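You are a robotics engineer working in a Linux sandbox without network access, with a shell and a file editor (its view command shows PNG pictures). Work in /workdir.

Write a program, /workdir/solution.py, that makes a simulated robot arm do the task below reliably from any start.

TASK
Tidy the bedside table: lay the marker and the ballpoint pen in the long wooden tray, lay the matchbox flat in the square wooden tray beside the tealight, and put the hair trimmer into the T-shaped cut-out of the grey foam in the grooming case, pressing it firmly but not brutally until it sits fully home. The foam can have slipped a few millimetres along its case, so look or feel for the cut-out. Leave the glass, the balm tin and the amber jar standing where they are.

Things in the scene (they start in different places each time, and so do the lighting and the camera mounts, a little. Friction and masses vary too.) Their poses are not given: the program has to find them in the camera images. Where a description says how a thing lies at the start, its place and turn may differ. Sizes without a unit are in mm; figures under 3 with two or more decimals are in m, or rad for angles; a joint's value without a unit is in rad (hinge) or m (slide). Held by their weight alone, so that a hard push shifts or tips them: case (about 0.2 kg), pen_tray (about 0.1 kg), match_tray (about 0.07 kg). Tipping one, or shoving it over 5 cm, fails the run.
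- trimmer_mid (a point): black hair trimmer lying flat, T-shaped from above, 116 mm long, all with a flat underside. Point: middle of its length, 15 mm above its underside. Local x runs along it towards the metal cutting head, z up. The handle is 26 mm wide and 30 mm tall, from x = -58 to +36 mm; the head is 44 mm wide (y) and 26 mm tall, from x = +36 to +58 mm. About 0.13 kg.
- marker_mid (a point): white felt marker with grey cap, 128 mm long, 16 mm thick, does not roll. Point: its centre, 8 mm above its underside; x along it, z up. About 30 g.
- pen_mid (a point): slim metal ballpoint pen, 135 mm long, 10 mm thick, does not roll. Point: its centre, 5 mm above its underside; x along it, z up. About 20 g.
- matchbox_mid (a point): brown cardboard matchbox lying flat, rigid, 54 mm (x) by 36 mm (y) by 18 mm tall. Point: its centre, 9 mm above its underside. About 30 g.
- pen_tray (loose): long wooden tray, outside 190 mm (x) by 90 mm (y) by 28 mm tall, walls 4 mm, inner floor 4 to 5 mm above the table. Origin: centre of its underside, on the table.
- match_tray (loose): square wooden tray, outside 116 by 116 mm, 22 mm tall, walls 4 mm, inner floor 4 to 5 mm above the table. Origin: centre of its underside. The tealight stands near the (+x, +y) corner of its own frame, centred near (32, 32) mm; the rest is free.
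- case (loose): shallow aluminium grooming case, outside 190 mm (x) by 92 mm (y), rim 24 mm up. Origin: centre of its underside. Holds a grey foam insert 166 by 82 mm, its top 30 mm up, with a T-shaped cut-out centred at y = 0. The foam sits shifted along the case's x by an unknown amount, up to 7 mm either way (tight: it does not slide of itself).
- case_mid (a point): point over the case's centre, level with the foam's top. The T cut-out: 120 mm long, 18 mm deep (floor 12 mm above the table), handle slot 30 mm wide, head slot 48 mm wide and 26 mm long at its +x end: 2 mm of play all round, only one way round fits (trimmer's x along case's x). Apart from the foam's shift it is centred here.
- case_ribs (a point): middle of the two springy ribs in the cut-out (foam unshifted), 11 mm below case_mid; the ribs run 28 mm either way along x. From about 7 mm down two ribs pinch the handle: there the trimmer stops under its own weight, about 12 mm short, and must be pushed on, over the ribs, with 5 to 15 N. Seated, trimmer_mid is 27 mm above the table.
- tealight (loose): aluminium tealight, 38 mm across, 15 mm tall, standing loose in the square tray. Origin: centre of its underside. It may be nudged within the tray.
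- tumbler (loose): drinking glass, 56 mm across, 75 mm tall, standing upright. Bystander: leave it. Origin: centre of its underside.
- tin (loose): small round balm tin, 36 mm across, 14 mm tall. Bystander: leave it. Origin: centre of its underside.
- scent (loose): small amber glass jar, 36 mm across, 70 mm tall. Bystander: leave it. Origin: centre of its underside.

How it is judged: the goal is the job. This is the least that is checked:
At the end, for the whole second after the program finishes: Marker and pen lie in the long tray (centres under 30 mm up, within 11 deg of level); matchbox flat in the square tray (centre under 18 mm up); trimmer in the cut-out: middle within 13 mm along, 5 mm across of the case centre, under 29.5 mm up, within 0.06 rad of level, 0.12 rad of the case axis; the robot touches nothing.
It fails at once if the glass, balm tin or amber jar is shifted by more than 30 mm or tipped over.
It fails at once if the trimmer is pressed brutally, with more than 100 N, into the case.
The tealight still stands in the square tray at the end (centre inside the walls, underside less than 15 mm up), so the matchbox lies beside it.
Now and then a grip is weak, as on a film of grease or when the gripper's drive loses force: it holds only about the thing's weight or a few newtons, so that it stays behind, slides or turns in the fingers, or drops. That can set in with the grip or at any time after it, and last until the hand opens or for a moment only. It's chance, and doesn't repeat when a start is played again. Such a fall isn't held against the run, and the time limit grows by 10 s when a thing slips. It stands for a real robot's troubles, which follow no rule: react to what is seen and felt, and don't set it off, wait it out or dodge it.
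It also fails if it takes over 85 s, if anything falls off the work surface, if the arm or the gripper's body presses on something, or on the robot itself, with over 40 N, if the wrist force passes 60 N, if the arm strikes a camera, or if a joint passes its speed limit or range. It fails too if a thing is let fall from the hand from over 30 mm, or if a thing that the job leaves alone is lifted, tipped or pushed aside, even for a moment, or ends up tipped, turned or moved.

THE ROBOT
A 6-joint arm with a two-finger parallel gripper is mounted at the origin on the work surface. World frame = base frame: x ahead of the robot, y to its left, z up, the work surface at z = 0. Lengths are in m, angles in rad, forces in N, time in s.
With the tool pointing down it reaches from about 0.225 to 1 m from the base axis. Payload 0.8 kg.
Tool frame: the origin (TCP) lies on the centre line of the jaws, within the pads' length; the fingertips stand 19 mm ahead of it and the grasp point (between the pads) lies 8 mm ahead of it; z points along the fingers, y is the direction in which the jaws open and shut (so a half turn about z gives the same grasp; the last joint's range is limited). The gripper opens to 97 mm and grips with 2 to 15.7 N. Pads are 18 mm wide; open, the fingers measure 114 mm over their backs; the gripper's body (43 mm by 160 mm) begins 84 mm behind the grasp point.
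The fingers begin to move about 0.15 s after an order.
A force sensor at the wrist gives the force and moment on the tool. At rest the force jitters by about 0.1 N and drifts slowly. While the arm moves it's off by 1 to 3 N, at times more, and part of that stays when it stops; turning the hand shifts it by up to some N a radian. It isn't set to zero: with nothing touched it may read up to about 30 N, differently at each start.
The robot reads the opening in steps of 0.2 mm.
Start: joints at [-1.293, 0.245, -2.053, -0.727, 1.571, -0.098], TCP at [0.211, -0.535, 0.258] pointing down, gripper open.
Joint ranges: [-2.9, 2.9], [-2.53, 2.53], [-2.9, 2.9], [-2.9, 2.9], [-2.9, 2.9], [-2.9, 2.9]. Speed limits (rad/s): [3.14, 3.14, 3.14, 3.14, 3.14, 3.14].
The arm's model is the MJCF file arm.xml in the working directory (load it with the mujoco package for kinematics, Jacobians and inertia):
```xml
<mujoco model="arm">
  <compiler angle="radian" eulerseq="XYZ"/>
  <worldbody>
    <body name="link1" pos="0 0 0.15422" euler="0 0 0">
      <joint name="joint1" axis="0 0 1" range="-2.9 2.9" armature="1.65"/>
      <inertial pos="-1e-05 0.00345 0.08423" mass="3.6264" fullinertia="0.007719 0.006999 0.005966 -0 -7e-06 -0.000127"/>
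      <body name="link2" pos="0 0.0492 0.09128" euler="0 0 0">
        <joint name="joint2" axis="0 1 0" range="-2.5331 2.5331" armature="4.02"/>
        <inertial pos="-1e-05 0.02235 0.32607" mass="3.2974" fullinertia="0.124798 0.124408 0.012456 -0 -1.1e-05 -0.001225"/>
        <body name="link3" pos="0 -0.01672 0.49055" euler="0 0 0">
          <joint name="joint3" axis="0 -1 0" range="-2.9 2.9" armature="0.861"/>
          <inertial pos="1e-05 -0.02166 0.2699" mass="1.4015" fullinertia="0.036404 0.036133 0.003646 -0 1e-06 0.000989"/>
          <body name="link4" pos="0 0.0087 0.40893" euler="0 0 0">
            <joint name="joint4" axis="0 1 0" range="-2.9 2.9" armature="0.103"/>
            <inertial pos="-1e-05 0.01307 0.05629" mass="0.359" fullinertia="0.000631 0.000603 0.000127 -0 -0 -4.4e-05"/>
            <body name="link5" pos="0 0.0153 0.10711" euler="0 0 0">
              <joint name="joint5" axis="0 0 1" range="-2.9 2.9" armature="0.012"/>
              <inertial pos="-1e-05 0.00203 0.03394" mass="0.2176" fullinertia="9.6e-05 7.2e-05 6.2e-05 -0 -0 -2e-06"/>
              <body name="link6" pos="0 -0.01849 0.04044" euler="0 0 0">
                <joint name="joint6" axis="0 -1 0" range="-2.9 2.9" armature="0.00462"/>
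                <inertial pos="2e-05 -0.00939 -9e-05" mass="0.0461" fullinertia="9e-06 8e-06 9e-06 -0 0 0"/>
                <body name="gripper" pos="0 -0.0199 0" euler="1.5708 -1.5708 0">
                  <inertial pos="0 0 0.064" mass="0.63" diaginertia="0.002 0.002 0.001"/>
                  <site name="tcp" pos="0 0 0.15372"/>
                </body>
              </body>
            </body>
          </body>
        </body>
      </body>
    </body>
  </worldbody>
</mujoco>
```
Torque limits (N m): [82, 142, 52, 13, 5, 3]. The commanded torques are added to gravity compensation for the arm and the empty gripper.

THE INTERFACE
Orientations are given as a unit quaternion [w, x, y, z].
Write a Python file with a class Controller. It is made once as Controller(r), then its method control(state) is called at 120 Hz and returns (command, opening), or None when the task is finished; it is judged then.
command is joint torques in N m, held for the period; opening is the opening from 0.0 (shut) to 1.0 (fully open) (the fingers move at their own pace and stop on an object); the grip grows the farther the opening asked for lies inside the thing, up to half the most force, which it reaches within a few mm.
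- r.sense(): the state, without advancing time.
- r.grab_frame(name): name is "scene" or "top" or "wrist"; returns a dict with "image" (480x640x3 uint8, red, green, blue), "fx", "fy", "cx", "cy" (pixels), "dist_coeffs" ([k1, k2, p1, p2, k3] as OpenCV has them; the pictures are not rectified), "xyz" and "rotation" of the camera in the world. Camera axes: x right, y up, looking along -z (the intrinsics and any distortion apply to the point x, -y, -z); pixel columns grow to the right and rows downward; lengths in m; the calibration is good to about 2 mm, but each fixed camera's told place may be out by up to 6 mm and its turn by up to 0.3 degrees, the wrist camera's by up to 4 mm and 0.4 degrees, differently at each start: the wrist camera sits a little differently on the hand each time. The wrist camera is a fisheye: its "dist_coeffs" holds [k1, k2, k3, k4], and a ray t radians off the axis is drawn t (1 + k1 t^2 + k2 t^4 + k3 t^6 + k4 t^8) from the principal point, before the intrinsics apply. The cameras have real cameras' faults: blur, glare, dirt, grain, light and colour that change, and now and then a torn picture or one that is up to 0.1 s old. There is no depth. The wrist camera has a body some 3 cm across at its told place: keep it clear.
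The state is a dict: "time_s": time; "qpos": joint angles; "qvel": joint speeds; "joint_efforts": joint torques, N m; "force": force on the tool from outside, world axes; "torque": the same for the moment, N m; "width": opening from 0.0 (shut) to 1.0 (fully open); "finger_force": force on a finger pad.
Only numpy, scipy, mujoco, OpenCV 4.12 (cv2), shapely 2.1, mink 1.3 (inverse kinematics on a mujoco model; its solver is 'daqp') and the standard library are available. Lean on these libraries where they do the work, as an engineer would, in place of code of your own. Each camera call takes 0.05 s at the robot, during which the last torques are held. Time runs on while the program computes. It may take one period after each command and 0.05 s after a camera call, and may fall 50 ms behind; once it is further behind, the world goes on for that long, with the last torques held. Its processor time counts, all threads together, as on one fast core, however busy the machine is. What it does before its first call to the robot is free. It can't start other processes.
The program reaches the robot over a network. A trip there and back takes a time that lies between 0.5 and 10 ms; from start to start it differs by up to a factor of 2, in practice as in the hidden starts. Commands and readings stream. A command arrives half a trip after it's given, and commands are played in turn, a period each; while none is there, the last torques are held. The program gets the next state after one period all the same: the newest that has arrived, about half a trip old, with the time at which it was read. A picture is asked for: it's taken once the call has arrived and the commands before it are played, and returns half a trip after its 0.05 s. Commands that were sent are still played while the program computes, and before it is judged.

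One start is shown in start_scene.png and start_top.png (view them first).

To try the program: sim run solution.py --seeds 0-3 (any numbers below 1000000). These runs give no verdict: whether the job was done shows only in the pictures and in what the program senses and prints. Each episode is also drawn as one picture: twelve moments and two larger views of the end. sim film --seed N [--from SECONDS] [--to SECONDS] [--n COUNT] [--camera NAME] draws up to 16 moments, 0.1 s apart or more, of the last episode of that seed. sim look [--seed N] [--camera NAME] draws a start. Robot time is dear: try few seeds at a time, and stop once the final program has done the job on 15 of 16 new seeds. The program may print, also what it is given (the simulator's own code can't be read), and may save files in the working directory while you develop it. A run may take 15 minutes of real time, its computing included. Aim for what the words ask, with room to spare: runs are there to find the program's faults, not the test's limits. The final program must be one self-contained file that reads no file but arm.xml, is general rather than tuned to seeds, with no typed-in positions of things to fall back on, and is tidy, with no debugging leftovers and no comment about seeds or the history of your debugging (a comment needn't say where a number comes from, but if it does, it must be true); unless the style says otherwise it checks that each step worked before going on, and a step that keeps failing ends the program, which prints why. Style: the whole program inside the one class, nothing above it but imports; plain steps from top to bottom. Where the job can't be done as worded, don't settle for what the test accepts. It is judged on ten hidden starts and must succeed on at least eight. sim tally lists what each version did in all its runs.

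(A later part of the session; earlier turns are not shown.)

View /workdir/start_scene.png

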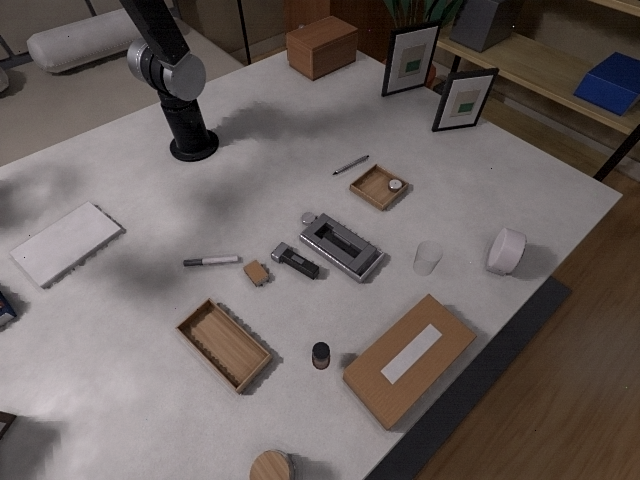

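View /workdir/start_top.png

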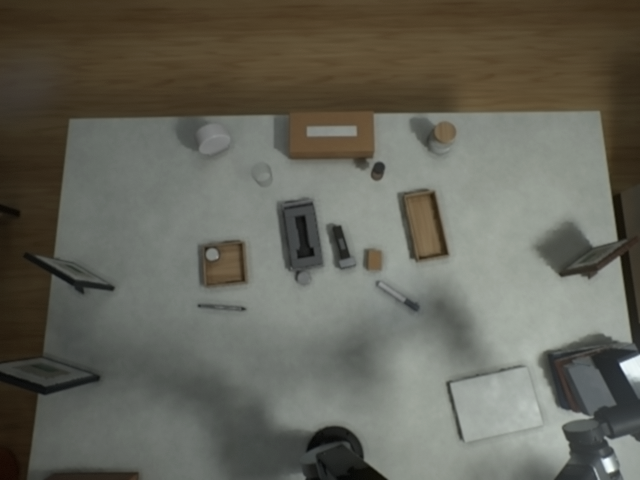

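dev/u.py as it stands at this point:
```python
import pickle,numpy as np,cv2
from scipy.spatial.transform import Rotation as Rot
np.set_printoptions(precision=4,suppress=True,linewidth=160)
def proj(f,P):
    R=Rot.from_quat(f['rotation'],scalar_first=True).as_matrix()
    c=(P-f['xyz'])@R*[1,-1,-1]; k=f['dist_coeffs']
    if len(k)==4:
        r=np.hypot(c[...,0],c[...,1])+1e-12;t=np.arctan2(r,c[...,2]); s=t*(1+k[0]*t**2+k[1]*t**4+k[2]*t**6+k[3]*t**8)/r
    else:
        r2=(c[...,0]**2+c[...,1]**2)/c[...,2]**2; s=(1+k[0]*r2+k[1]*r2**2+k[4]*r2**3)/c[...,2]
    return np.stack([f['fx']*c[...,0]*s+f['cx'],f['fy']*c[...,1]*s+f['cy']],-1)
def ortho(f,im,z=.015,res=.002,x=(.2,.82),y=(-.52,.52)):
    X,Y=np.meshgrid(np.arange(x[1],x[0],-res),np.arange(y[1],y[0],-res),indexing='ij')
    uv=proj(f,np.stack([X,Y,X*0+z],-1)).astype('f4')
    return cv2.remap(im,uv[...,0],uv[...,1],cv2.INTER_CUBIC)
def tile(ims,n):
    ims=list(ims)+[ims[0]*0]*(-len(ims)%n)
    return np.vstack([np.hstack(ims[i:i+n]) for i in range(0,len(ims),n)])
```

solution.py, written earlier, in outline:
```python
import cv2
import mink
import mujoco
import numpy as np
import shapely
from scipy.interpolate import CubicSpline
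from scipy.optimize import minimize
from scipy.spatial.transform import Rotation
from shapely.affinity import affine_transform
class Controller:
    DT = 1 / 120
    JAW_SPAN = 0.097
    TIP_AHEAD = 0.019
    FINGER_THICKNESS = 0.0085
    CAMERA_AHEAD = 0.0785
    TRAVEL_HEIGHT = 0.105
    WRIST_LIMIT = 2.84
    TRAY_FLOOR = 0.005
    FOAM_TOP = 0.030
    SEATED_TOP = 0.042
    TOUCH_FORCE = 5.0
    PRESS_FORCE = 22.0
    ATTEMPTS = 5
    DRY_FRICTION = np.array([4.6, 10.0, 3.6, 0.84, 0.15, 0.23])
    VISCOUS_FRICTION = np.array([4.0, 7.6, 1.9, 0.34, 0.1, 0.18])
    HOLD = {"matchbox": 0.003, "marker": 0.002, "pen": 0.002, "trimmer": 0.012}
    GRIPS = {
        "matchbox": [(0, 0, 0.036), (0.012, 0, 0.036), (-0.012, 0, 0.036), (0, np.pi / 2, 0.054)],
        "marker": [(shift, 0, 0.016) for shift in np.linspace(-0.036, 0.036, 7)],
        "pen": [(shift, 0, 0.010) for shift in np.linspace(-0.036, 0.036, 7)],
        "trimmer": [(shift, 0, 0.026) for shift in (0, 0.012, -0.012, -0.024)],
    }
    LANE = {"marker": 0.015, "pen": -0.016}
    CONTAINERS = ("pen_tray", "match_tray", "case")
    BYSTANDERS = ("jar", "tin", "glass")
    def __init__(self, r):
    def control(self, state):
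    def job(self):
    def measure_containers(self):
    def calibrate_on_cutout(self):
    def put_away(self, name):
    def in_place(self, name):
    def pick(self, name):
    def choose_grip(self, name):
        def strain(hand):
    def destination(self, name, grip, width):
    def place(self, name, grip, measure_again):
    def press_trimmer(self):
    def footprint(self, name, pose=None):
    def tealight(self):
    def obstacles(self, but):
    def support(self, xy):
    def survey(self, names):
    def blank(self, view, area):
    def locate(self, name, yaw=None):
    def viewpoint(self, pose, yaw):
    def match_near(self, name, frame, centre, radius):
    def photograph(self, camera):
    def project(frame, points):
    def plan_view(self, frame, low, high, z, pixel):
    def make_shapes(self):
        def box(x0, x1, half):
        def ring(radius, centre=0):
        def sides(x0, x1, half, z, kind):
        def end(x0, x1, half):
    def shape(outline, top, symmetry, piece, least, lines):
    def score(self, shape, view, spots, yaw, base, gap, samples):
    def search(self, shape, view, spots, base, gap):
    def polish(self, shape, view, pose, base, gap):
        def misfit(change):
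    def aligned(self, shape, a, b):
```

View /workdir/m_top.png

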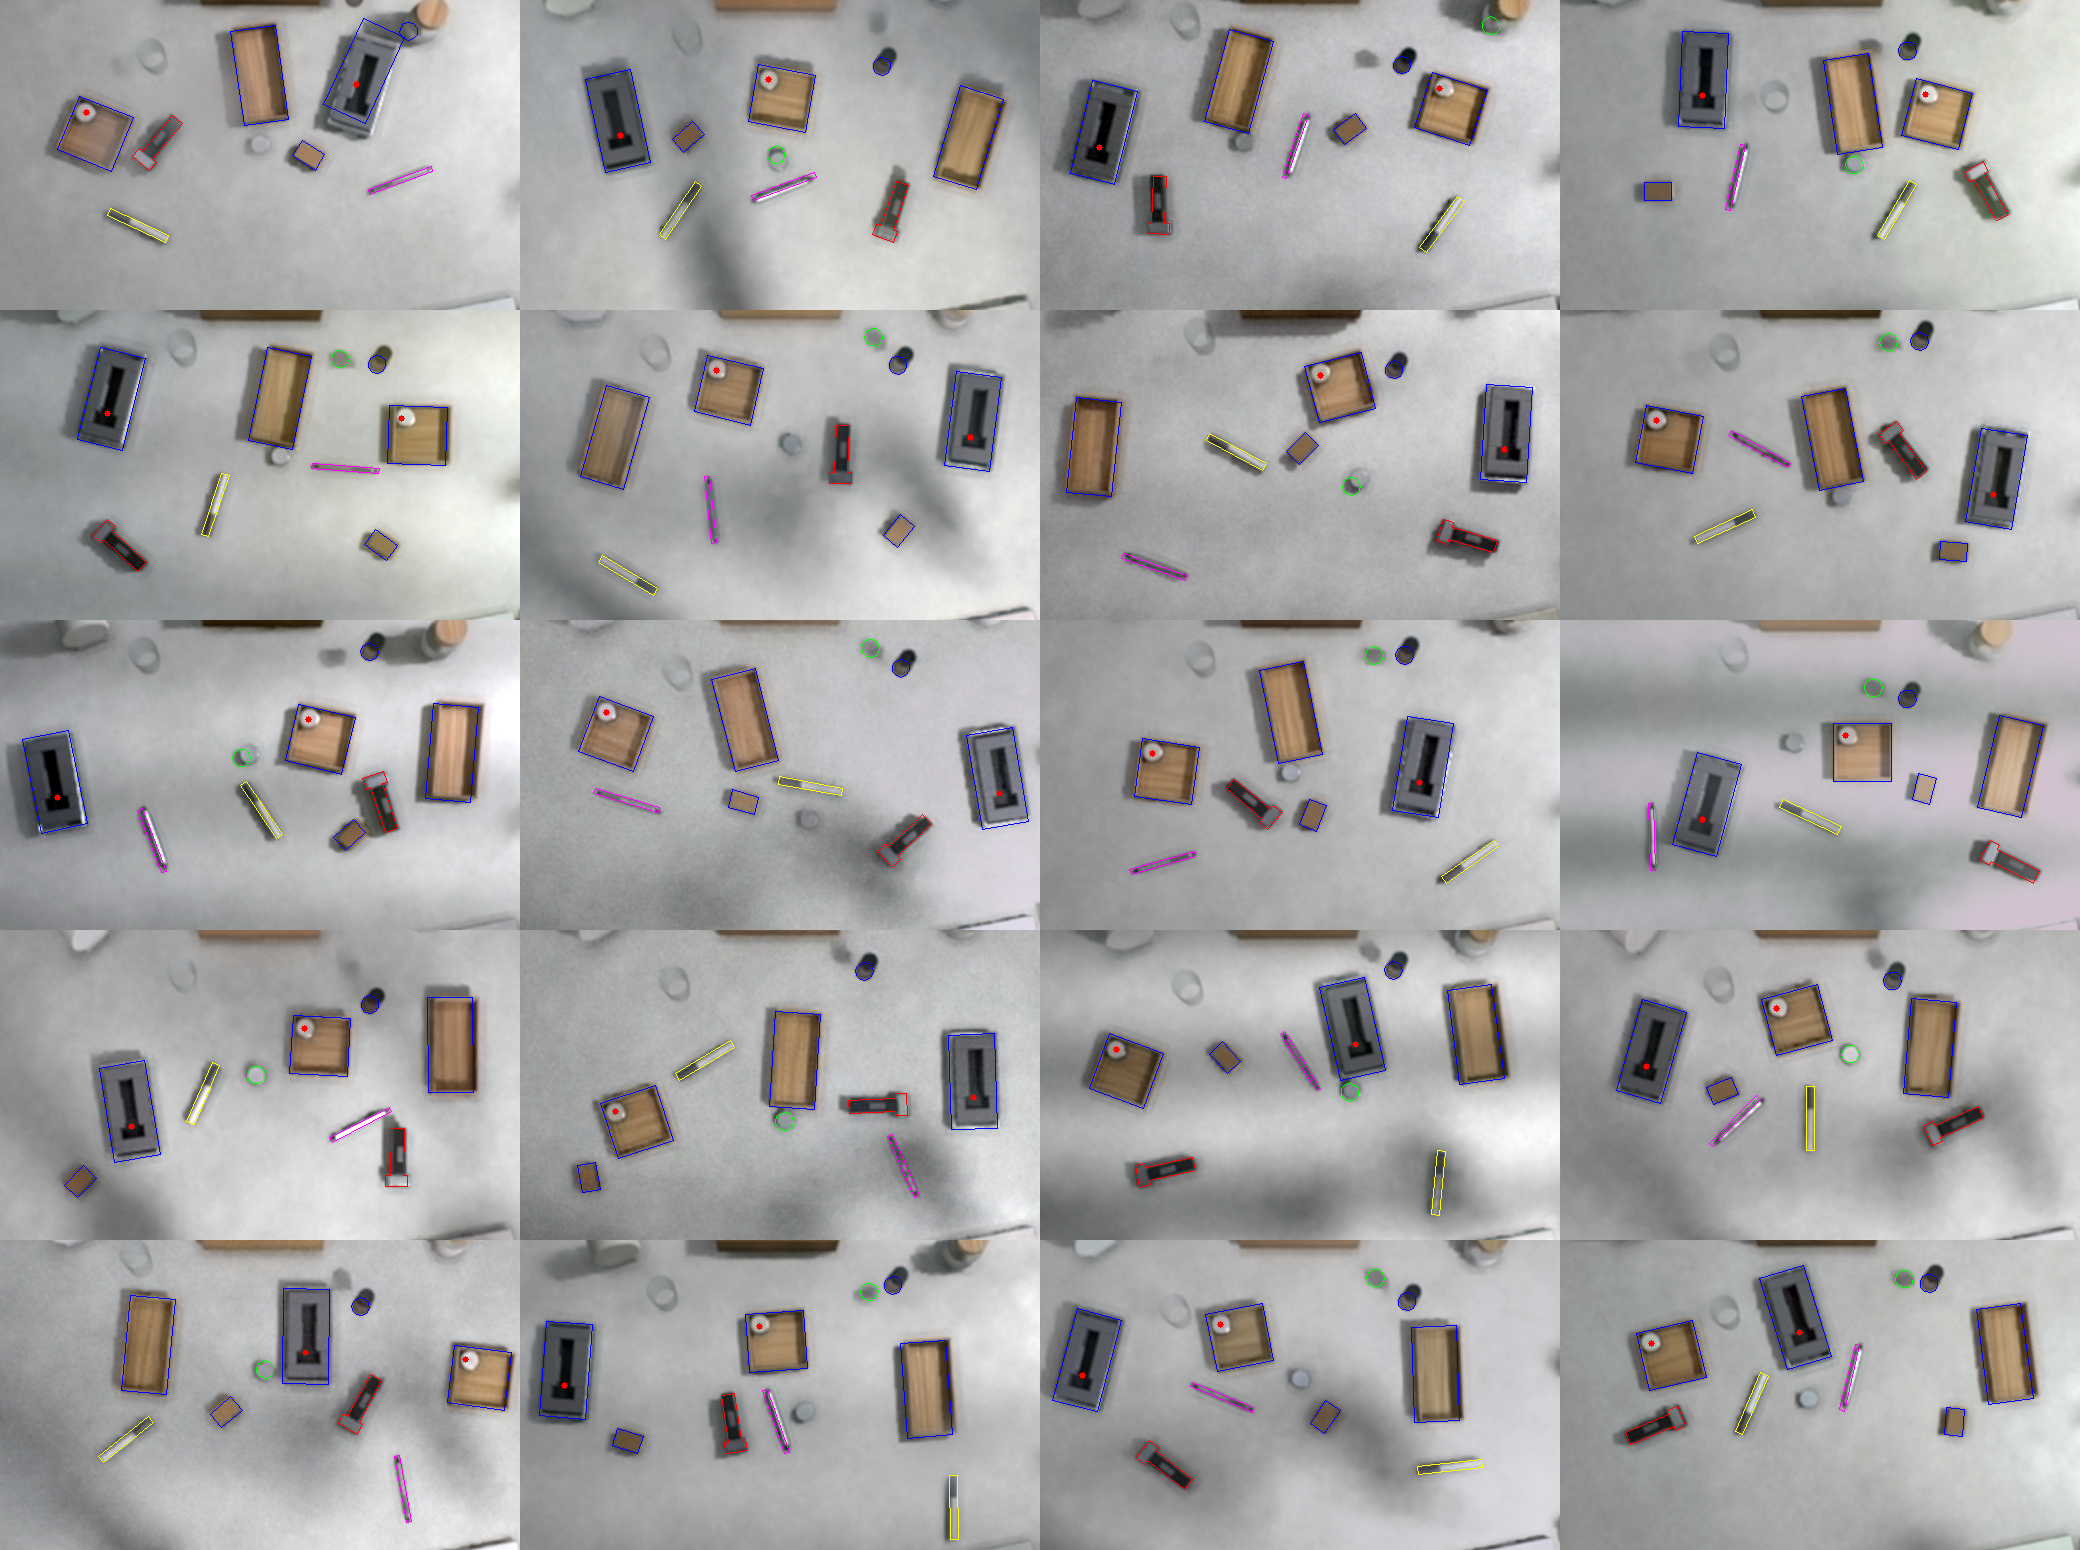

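```bash
cd /workdir; cat > dev/wrap.txt <<'E'

import pickle, time
Base = Controller
class Controller(Base):
    def __init__(s, r):
        s.F=[]; s.L=[]; s.M=[]; s.fn=f'dev/d/run_{time.time():.4f}.pk'; print(s.fn); s.best=0
        super().__init__(r)
    def photograph(s, cam):
        f = yield from super().photograph(cam)
        s.F.append(dict(f, image=f['image'].astype('u1'), name=cam, t=s.state['time_s'])); return f
    def search(s,*a):
        r=super().search(*a); s.best=max(x[0] for x in r); return r
    def match_near(s, name, frame, centre, radius):
        p=super().match_near(name,frame,centre,radius)
        s.M.append((name,len(s.F)-1,centre,radius,p,s.best,dict(s.poses)))
        print(f"  {s.state['time_s']:.1f} see {name} r{radius} {s.best:.2f}", None if p is None else ((p[:2]-centre)*1000).round(1), '' if p is None or name!='trimmer' else (s.relative(s.poses['case'],p)*1000).round(1)); return p
    def choose_grip(s,name):
        g=super().choose_grip(name); print(f'  grip {name} h{g[1]:.3f} open{g[3]:.3f}',g[4].round(3),'j6 %.2f'%s.wrist_angle(g[0])); return g
    def lower(s,hand,h):
        r=yield from super().lower(hand,h)
        if r: print(f"  {s.state['time_s']:.1f} touch at {s.hand()[2]*1000:.1f} for {h*1000:.1f}")
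        return r
    def control(s, st):
        o=super().control(st)
        s.L.append(np.r_[st['time_s'],s.hand(),s.hand(s.goal[0]),st['force'],st['torque'],st['width']*97,st['finger_force'],s.opening*97,s.held_width or 0])
        if o is None or st['time_s']>84 and not hasattr(s,'dumped'):
            s.dumped=1; print('cam',(s.camera_error*1000).round(1))
            pickle.dump((s.F,np.array(s.L),s.M,s.poses),open(s.fn,'wb'))
        return o
E
cat > dev/go.sh <<'E'
cd /workdir; cat solution.py dev/wrap.txt $2 > dev/dbg.py; sim run dev/dbg.py --seeds $1 > dev/out.txt; grep -v "run_\|printed" dev/out.txt
grep -E "^seed [0-9]+:|run_" dev/out.txt | paste - - | awk '{sub(":","",$2); print "mv "$NF" dev/d/r"$2".pk"}' | sh
E
time sh dev/go.sh 1,2
```

```text
seed 1: ran (45.84 s, 2.2 s of it while the program computed)
  peaks (forces smoothed over 0.04 s; joint_speed as a share of its limit): {'wrist_N': 20.26, 'joint_speed': 0.75}
      4.0 see pen_tray r0.035 0.83 [  2.3 -13. ] 
      5.3 see match_tray r0.035 0.79 [ 5.2 -6.3] 
      6.4 see case r0.035 0.86 [ 5.3 -3.5] 
      8.3 see case r0.035 0.86 [-2.1 -5.1] 
      10.8 see matchbox r0.035 0.86 [ 1.2 -0.5] 
      grip matchbox h0.003 open0.058 [ 0.     0.    -3.142] j6 1.07
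      17.3 see matchbox r0.035 0.59 [-1.4  0.1] 
    matchbox put away at 17.3 s
      18.5 see marker r0.035 0.62 [-0.7 -1.2] 
      grip marker h0.002 open0.038 [0. 0. 0.] j6 0.91
      25.5 see marker r0.035 0.81 [-1.  -0.1] 
    marker put away at 25.5 s
      27.2 see pen r0.035 0.64 [-2.1  2. ] 
      grip pen h0.002 open0.032 [ 0.     0.    -3.142] j6 1.04
      34.0 see pen r0.035 0.80 [-0.6 -0.5] 
    pen put away at 34.0 s
      35.0 see trimmer r0.035 0.71 [ 0.2 -5.5] [ 298.1  502.7 -507.9]
      grip trimmer h0.012 open0.048 [ 0.     0.    -3.142] j6 -0.36
      40.2 touch at 33.9 for 33.0
      41.6 see trimmer r0.035 0.69 [ 2.5 -0.8] [-2.3  1.3 15.1]
    pressed the trimmer's top down to 42.0 mm
    trimmer put away at 44.5 s
    cam [-1.   3.4]
seed 2: ran (43.22 s, 2.45 s of it while the program computed)
  peaks (forces smoothed over 0.04 s; joint_speed as a share of its limit): {'wrist_N': 20.95, 'joint_speed': 0.75}
      4.4 see match_tray r0.035 0.75 [-6.4 -6.3] 
      5.8 see pen_tray r0.035 0.79 [-6.  -4.9] 
      6.8 see case r0.035 0.80 [-11.1  -4.6] 
      8.8 see case r0.035 0.78 [ 3.4 -1.2] 
      10.8 see matchbox r0.035 0.84 [1.  2.7] 
      grip matchbox h0.003 open0.058 [ 0.     0.    -3.142] j6 0.64
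      17.2 see matchbox r0.035 0.57 [-9.2  2.7] 
    matchbox put away at 17.2 s
      18.1 see marker r0.035 0.65 [1.1 3.2] 
      grip marker h0.002 open0.038 [ 0.     0.    -3.142] j6 -0.21
      24.9 see marker r0.035 0.68 [-0.6 -1.2] 
    marker put away at 24.9 s
      25.8 see pen r0.035 0.72 [-0.8  3.4] 
      grip pen h0.002 open0.032 [ 0.     0.    -3.142] j6 0.22
      32.0 see pen r0.035 0.73 [ 4.  -1.5] 
    pen put away at 32.0 s
      33.1 see trimmer r0.035 0.72 [1.4 3.5] [111.2 139.2 276.5]
      grip trimmer h0.012 open0.048 [0.    0.    3.142] j6 0.46
      37.6 touch at 34.1 for 33.0
      39.0 see trimmer r0.035 0.51 [ 2.  -1.5] [-2.3  1.   8. ]
    pressed the trimmer's top down to 42.0 mm
    trimmer put away at 41.9 s
    cam [-2.1 -0.8]
seed 1 drawn, picture: /workdir/pics/film_29_1.png
seed 2 drawn, picture: /workdir/pics/film_29_2.png
2 run

real	0m39.549s
user	0m0.036s
sys	0m0.009s
```

```bash
cd /workdir; cat > dev/v.py <<'E'
# show wrist matches of runs
from u import *
import sys;sys.path.insert(0,'.')
import solution
c=solution.Controller(None);o=[];names=sys.argv[1].split(',')
for s in sys.argv[2:]:
    F,L,M,P=pickle.load(open(f'dev/d/r{s}.pk','rb'))
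    for n,i,ce,r,p,sc,poses in M:
        if n not in names and names!=['all']: continue
        c.poses=poses;f=F[i];sh=c.shapes['cutout' if n=='case' else n];x,y,a=p if p is not None else (*ce,0)
        z=sh['top']+(0 if n in c.CONTAINERS else c.support((x,y)))
        U,V=np.meshgrid(np.arange(.105,-.105,-.0007),np.arange(.07,-.07,-.0007),indexing='ij')
        uv=proj(f,np.stack([x+U*np.cos(a)-V*np.sin(a),y+U*np.sin(a)+V*np.cos(a),U*0+z],-1)).astype('f4')
        r=cv2.remap(f['image'].astype('f4'),uv,None,cv2.INTER_CUBIC); r=np.clip(r/np.percentile(r,90)*220,0,255).astype('u1')[...,::-1].copy()
        if p is not None:
            for q in np.array(sh['outline'].exterior.coords): cv2.circle(r,(round((.07-q[1])/.0007),round((.105-q[0])/.0007)),1,(0,0,255),-1)
        cv2.putText(r,f"{s} {n[:7]} {f['t']:.0f}s {sc:.2f}",(2,14),0,.5,(255,0,0),1);o.append(r)
cv2.imwrite('m.png',tile(o,min(8,len(o))))
E
cat > dev/l.py <<'E'
from u import *
import sys
F,L,M,P=pickle.load(open(f'dev/d/r{sys.argv[1]}.pk','rb'));a,b,k=float(sys.argv[2]),float(sys.argv[3]),int(sys.argv[4])
for r in L[(L[:,0]>a)&(L[:,0]<b)][::k]: print('%.2f'%r[0],(r[1:5]*1000).round(1),'err',((r[1:4]-r[5:8])*1000).round(1),'F',(r[9:12]-L[0,9:12]).round(1),'w',r[15:].round(1))
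E
python dev/v.py matchbox,marker,pen,trimmer 1 2; python dev/l.py 2 34 42 10
```

View /workdir/m.png

View /workdir/pics/film_29_2.png

```text
34.01 [405.3 281.7  51.3  30.5] err [ 0.  -0.   1.6] F [-0.2 -0.2 -0. ] w [48.  0. 48.  0.]
34.09 [405.4 281.7  37.7  30.5] err [0.1 0.  1.1] F [0.5 0.7 0.5] w [48.  0. 48.  0.]
34.17 [405.4 281.7  30.   30.5] err [0.  0.  0.4] F [ 0.   0.1 -0.4] w [48.  0. 48.  0.]
34.26 [405.3 281.7  28.   30.5] err [ 0.  0. -0.] F [ 0.3  0.1 -0. ] w [48.  0. 48.  0.]
34.34 [405.3 281.7  27.9  30.5] err [0.  0.  0.1] F [0.  0.2 0.5] w [48.  0. 48.  0.]
34.42 [405.3 281.7  26.1  30.5] err [ 0.  -0.   0.3] F [-0.2  0.1  0.7] w [48.  0. 48.  0.]
34.51 [405.2 281.6  22.7  30.5] err [-0.1 -0.1  0.4] F [0.  0.4 0.2] w [48.  0. 48.  0.]
34.59 [405.2 281.6  18.5  30.5] err [-0.1 -0.1  0.4] F [-0.5  0.9 -0.2] w [48.  0. 48.  0.]
34.67 [405.3 281.7  14.7  30.5] err [-0.1 -0.   0.3] F [-0.1 -0.1 -0.3] w [48.  0. 48.  0.]
34.76 [405.1 281.6  12.5  30.5] err [-0.2 -0.1  0.1] F [-0.3  0.2 -0.3] w [48.  0. 48.  0.]
34.84 [405.1 281.6  12.   30.5] err [-0.3 -0.1 -0. ] F [-0.3 -0.3  0.1] w [48.  0. 48.  0.]
34.92 [405.  281.6  11.9  30.5] err [-0.3 -0.2 -0.1] F [-0.4 -0.4 -0.2] w [48.  0.  0.  0.]
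35.01 [405.1 281.6  12.   30.5] err [-0.3 -0.1 -0. ] F [-0.3 -0.1 -0.2] w [47.8  0.   0.   0. ]
35.09 [405.1 281.6  12.   30.5] err [-0.3 -0.1 -0. ] F [-0.1 -0.2  0.1] w [39.8  0.   0.   0. ]
35.17 [405.1 281.6  12.   30.5] err [-0.2 -0.1 -0. ] F [-0.4 -0.  -0.5] w [28.4  0.   0.   0. ]
35.26 [405.2 281.6  12.   30.5] err [-0.1 -0.1 -0. ] F [ 0.2 -0.2 -0.3] w [26.2  7.8  0.   0. ]
35.34 [404.9 281.5  14.   30.5] err [-0.4 -0.2 -0.9] F [ 0.3 -0.2 -2.5] w [26.2  7.8  0.   0. ]
35.42 [404.6 281.3  24.3  30.5] err [-0.7 -0.4 -2. ] F [-1.1  0.7 -2.3] w [26.2  7.8  0.   0. ]
35.51 [405.  281.5  43.4  30.5] err [-0.3 -0.2 -2.5] F [-0.9  0.2 -2.4] w [26.2  7.8  0.   0. ]
35.59 [405.5 281.8  66.6  30.5] err [ 0.2  0.1 -2.3] F [-1.   0.2 -0.7] w [26.2  7.8  0.   0. ]
35.67 [405.5 281.8  87.3  30.5] err [ 0.2  0.1 -1.7] F [ 0.2  1.  -0.4] w [26.2  7.8  0.   0. ]
35.76 [405.3 281.7 100.6  30.5] err [ 0.   0.  -0.8] F [ 0.5 -0.8 -0.8] w [26.2  7.8  0.   0. ]
35.84 [405.2 281.7 104.9  30.5] err [-0.1 -0.  -0. ] F [ 0.3  0.2 -0.7] w [26.2  7.8  0.   0. ]
35.92 [406.1 282.2 104.9  30.4] err [-0.5 -0.4 -0.1] F [-1.  -1.4 -1.5] w [26.2  7.8  0.   0. ]
36.01 [417.1 290.8 104.5   6.7] err [-2.3 -1.6 -0.5] F [-1.3 -1.6 -0.6] w [26.2  7.8  0.   0. ]
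36.09 [444.3 311.5 104.5 -47.8] err [-3.9 -2.8 -0.5] F [-2.5 -0.  -2.5] w [26.2  7.8  0.   0. ]
36.17 [ 481.7  339.8  104.7 -120.9] err [-4.1 -3.1 -0.3] F [-0.2  2.5 -2.1] w [26.2  7.8  0.   0. ]
36.26 [ 517.3  366.9  105.  -190.2] err [-3.  -2.3 -0. ] F [ 0.4  2.  -2.2] w [26.2  7.8  0.   0. ]
36.34 [ 540.2  384.4  105.1 -233.7] err [-1.3 -0.9  0.1] F [ 1.3  1.6 -0.6] w [26.2  7.8  0.   0. ]
36.42 [ 547.2  389.7  105.1 -245.5] err [0.2 0.1 0.1] F [ 0.5  0.7 -2. ] w [26.2  7.8  0.   0. ]
36.51 [ 546.8  389.4  104.2 -245.6] err [-0.3 -0.2  0. ] F [-0.2 -0.2 -0.6] w [26.2  7.8  0.   0. ]
36.59 [ 546.1  389.    98.4 -245.5] err [-1.  -0.6  0.1] F [ 0.3  0.2 -0.7] w [26.2  7.8  0.   0. ]
36.67 [ 546.3  389.1   86.9 -245.5] err [-0.8 -0.5  0.8] F [-0.4 -0.1  0.1] w [26.2  7.8  0.   0. ]
36.76 [ 546.5  389.3   72.  -245.6] err [-0.5 -0.3  1.1] F [-0.7  0.3 -1.6] w [26.2  7.8  0.   0. ]
36.84 [ 546.6  389.3   58.5 -245.6] err [-0.4 -0.3  0.8] F [ 0.2  0.7 -2.9] w [26.2  7.8  0.   0. ]
36.92 [ 546.9  389.5   50.7 -245.6] err [-0.2 -0.1  0.3] F [-0.1 -0.1 -2. ] w [26.2  7.8  0.   0. ]
37.01 [ 547.1  389.6   49.  -245.6] err [-0. -0. -0.] F [ 0.1  0.2 -1.5] w [26.2  7.8  0.   0. ]
37.09 [ 547.1  389.6   48.8 -245.5] err [0.  0.  0.2] F [ 0.5  0.  -0.7] w [26.2  7.8  0.   0. ]
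37.17 [ 547.3  389.7   47.  -245.5] err [0.2 0.1 0.4] F [ 0.1 -0.1 -1.4] w [26.2  7.8  0.   0. ]
37.26 [ 547.2  389.7   43.4 -245.5] err [0.2 0.1 0.5] F [ 0.5  0.3 -1.3] w [26.2  7.8  0.   0. ]
37.34 [ 547.1  389.6   39.1 -245.6] err [0.1 0.  0.4] F [ 0.1  0.8 -1.3] w [26.2  7.8  0.   0. ]
37.42 [ 547.2  389.7   35.4 -245.6] err [0.1 0.1 0.3] F [-0.4  0.6 -1.1] w [26.2  7.8  0.   0. ]
37.51 [ 547.8  390.1   34.2 -245.5] err [0.7 0.5 0.9] F [-1.2  0.5  3.8] w [26.2  7.8  0.   0. ]
37.59 [ 547.8  390.1   34.1 -245.6] err [-0. -0. -0.] F [-0.6  0.2  3.2] w [26.2  7.8 35.2  0. ]
37.67 [ 547.8  390.1   34.1 -245.6] err [-0. -0. -0.] F [-0.5  0.2  3.1] w [26.2  7.8 35.2  0. ]
37.76 [ 547.7  390.    33.9 -245.6] err [-0.1 -0.2 -0.2] F [-0.1 -0.2 -0.6] w [28.5  0.  35.2  0. ]
37.84 [ 547.8  390.    34.  -245.5] err [-0.  -0.1 -0.1] F [ 0.4 -0.1  0.5] w [34.   0.  35.2  0. ]
37.92 [ 547.6  389.9   34.9 -245.6] err [-0.2 -0.2 -0.7] F [-0.1 -0.7 -0.5] w [34.9  0.  35.2  0. ]
38.01 [ 547.5  389.9   44.4 -245.6] err [-0.3 -0.2 -1.8] F [ 0.7 -0.6  0.3] w [35.1  0.  35.2  0. ]
38.09 [ 547.8  390.1   63.9 -245.6] err [ 0.1 -0.  -2.3] F [-0.5  0.1 -0.1] w [35.1  0.  35.2  0. ]
38.17 [ 547.8  390.1   85.7 -245.5] err [ 0.1  0.  -2. ] F [ 0.8  0.8 -0.1] w [35.1  0.  35.2  0. ]
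38.26 [ 547.7  390.   100.7 -245.5] err [-0.   0.  -0.9] F [-0.9 -0.9  1.4] w [35.1  0.  35.2  0. ]
38.34 [ 547.6  389.9  105.  -245.5] err [-0.1 -0.1 -0. ] F [-0.1 -0.   0.5] w [35.1  0.  35.2  0. ]
38.42 [ 544.9  390.5  104.5 -243.7] err [ 0.9 -0.3  0. ] F [ 2.2 -1.2  0.3] w [35.1  0.  48.5  0. ]
38.51 [ 526.6  395.3  102.3 -247.8] err [ 2.7 -0.5  0.4] F [ 1.1 -0.1 -1.3] w [35.1  0.  48.5  0. ]
38.59 [ 497.8  402.5   98.6 -249.4] err [ 3.  -0.4  0.5] F [0.1 1.2 0.7] w [42.2  0.  48.5  0. ]
38.67 [ 476.1  407.7   95.8 -247.9] err [ 1.4 -0.1  0.3] F [-2.5  0.4 -0.3] w [47.5  0.  48.5  0. ]
38.76 [ 470.9  408.7   95.  -246.4] err [-0.1 -0.  -0. ] F [-0.9  0.3 -0.8] w [48.4  0.  48.5  0. ]
38.84 [ 471.   408.7   95.  -246.5] err [ 0. -0.  0.] F [ 0.1  0.2 -0.1] w [48.5  0.  48.5  0. ]
38.98 [ 471.   408.7   95.  -246.5] err [ 0. -0.  0.] F [0.1 0.1 0.1] w [48.5  0.  48.5  0. ]
39.16 [ 474.9  407.8   95.6 -248.7] err [-1.1  0.4 -0.1] F [-2.   0.8 -0.7] w [48.5  0.   0.   0. ]
39.24 [ 495.2  402.4   98.1 -244. ] err [-2.8  0.9 -0.4] F [-1.6  0.5 -0.8] w [48.4  0.   0.   0. ]
39.33 [ 524.6  394.6  101.8 -239.7] err [-2.9  0.8 -0.4] F [ 1.  -1.   0.1] w [40.4  0.   0.   0. ]
39.41 [ 545.1  389.1  104.5 -237.5] err [-1.2  0.3 -0.2] F [1.7 0.3 0.3] w [28.7  0.   0.   0. ]
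39.49 [ 549.1  388.1  105.1 -238. ] err [ 0.  -0.   0.1] F [-0.2 -0.  -0.2] w [16.5  0.   0.   0. ]
39.58 [ 549.1  388.1  105.  -237.9] err [ 0. -0.  0.] F [-0.3 -0.2 -0.6] w [4.7 0.  0.  0. ]
39.66 [ 549.1  388.1  105.  -237.9] err [ 0. -0.  0.] F [ 0.1 -0.2 -0.5] w [0.7 0.  0.  0. ]
39.74 [ 549.2  388.2  104.4 -237.9] err [0.2 0.1 0.4] F [-0.   0.1  0.4] w [0.5 0.  0.  0. ]
39.83 [ 549.1  388.1   97.8 -237.9] err [0.1 0.  1. ] F [-0.2  0.2  0.6] w [0.5 0.  0.  0. ]
39.91 [ 549.   388.1   85.1 -237.9] err [-0.1 -0.1  1.3] F [-1.2 -0.4  0.3] w [0.5 0.  0.  0. ]
39.99 [ 549.   388.1   72.3 -238. ] err [-0.1 -0.1  1.1] F [-0.4  0.4 -0.6] w [0.5 0.  0.  0. ]
40.08 [ 549.1  388.1   65.  -238. ] err [-0.  -0.   0.3] F [-0.6 -0.2 -0.5] w [0.5 0.  0.  0. ]
40.16 [ 549.2  388.2   64.1 -237.9] err [0.1 0.1 0.1] F [ 0.3 -0.4  0.3] w [0.5 0.  0.  0. ]
40.24 [ 549.2  388.2   64.1 -237.9] err [0.1 0.  0.2] F [-0.1 -0.1  0.1] w [0.5 0.  0.  0. ]
40.33 [ 549.2  388.2   64.  -237.9] err [0.1 0.  0.3] F [0.4 0.1 0.2] w [0.5 0.  0.  0. ]
40.41 [ 549.1  388.1   63.  -237.9] err [ 0. -0.  0.] F [ 0.1 -0.1 -0.1] w [0.5 0.  0.  0. ]
40.49 [ 549.3  388.3   62.2 -237.9] err [0.3 0.1 0.2] F [-0.2 -0.2 -0.1] w [0.5 0.  0.  0. ]
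40.58 [ 549.3  388.2   60.8 -237.9] err [0.2 0.1 0.2] F [-0.1 -0.  -0. ] w [0.5 0.  0.  0. ]
40.66 [ 549.2  388.2   59.  -237.9] err [0.1 0.1 0.2] F [-0.   0.4 -0.4] w [0.5 0.  0.  0. ]
40.74 [ 549.3  388.2   57.  -238. ] err [0.2 0.1 0.3] F [0.1 0.  0.5] w [0.5 0.  0.  0. ]
40.83 [ 549.2  388.2   54.6 -237.9] err [0.1 0.  0.3] F [0.2 0.1 0.2] w [0.5 0.  0.  0. ]
40.91 [ 549.4  388.3   52.2 -238. ] err [0.4 0.2 0.5] F [ 0.  -0.3  3.4] w [0.5 2.  0.  0. ]
40.99 [ 550.   388.6   50.5 -238. ] err [1.  0.5 1.4] F [-0.7 -1.2  5.3] w [0.5 2.4 0.  0. ]
41.08 [ 549.8  388.4   47.6 -238. ] err [0.7 0.3 1.1] F [ 0.2 -1.3  2.4] w [0.5 1.3 0.  0. ]
41.16 [ 549.6  388.4   44.7 -238. ] err [0.6 0.2 0.7] F [ 0.1 -0.6  2.5] w [0.5 1.2 0.  0. ]
41.24 [ 549.6  388.3   42.4 -238. ] err [0.5 0.2 0.6] F [ 0.4 -0.6  3.1] w [0.5 1.2 0.  0. ]
41.33 [ 550.4  388.9   41.9 -238. ] err [1.4 0.8 2. ] F [-3.4 -2.  15.4] w [0.5 7.8 0.  0. ]
41.41 [ 550.9  389.2   41.8 -237.9] err [0.1 0.  0. ] F [-5.9 -3.3 21.1] w [ 0.5 10.8  0.   0. ]
41.49 [ 551.   389.2   42.5 -238. ] err [0.2 0.1 0.1] F [-0.3 -0.3 -1.6] w [0.5 0.  0.  0. ]
41.58 [ 551.4  389.5   50.8 -238. ] err [ 0.8  0.5 -0.1] F [ 0.5 -0.9 -0.9] w [0.5 0.  0.  0. ]
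41.66 [ 551.   389.2   68.1 -238. ] err [ 1.   0.5 -1. ] F [-0.1 -0.5 -0.1] w [0.5 0.  0.  0. ]
41.74 [ 550.2  388.8   88.3 -237.9] err [ 0.7  0.4 -1.1] F [-0.4  0.7 -0.2] w [0.5 0.  0.  0. ]
41.83 [ 549.6  388.4  102.1 -237.9] err [ 0.4  0.2 -0.2] F [-0.5 -0.3  0.2] w [0.5 0.  0.  0. ]
41.91 [ 549.2  388.2  105.3 -237.9] err [0.1 0.  0.3] F [-0.2 -0.1  0.9] w [0.5 0.  0.  0. ]
```

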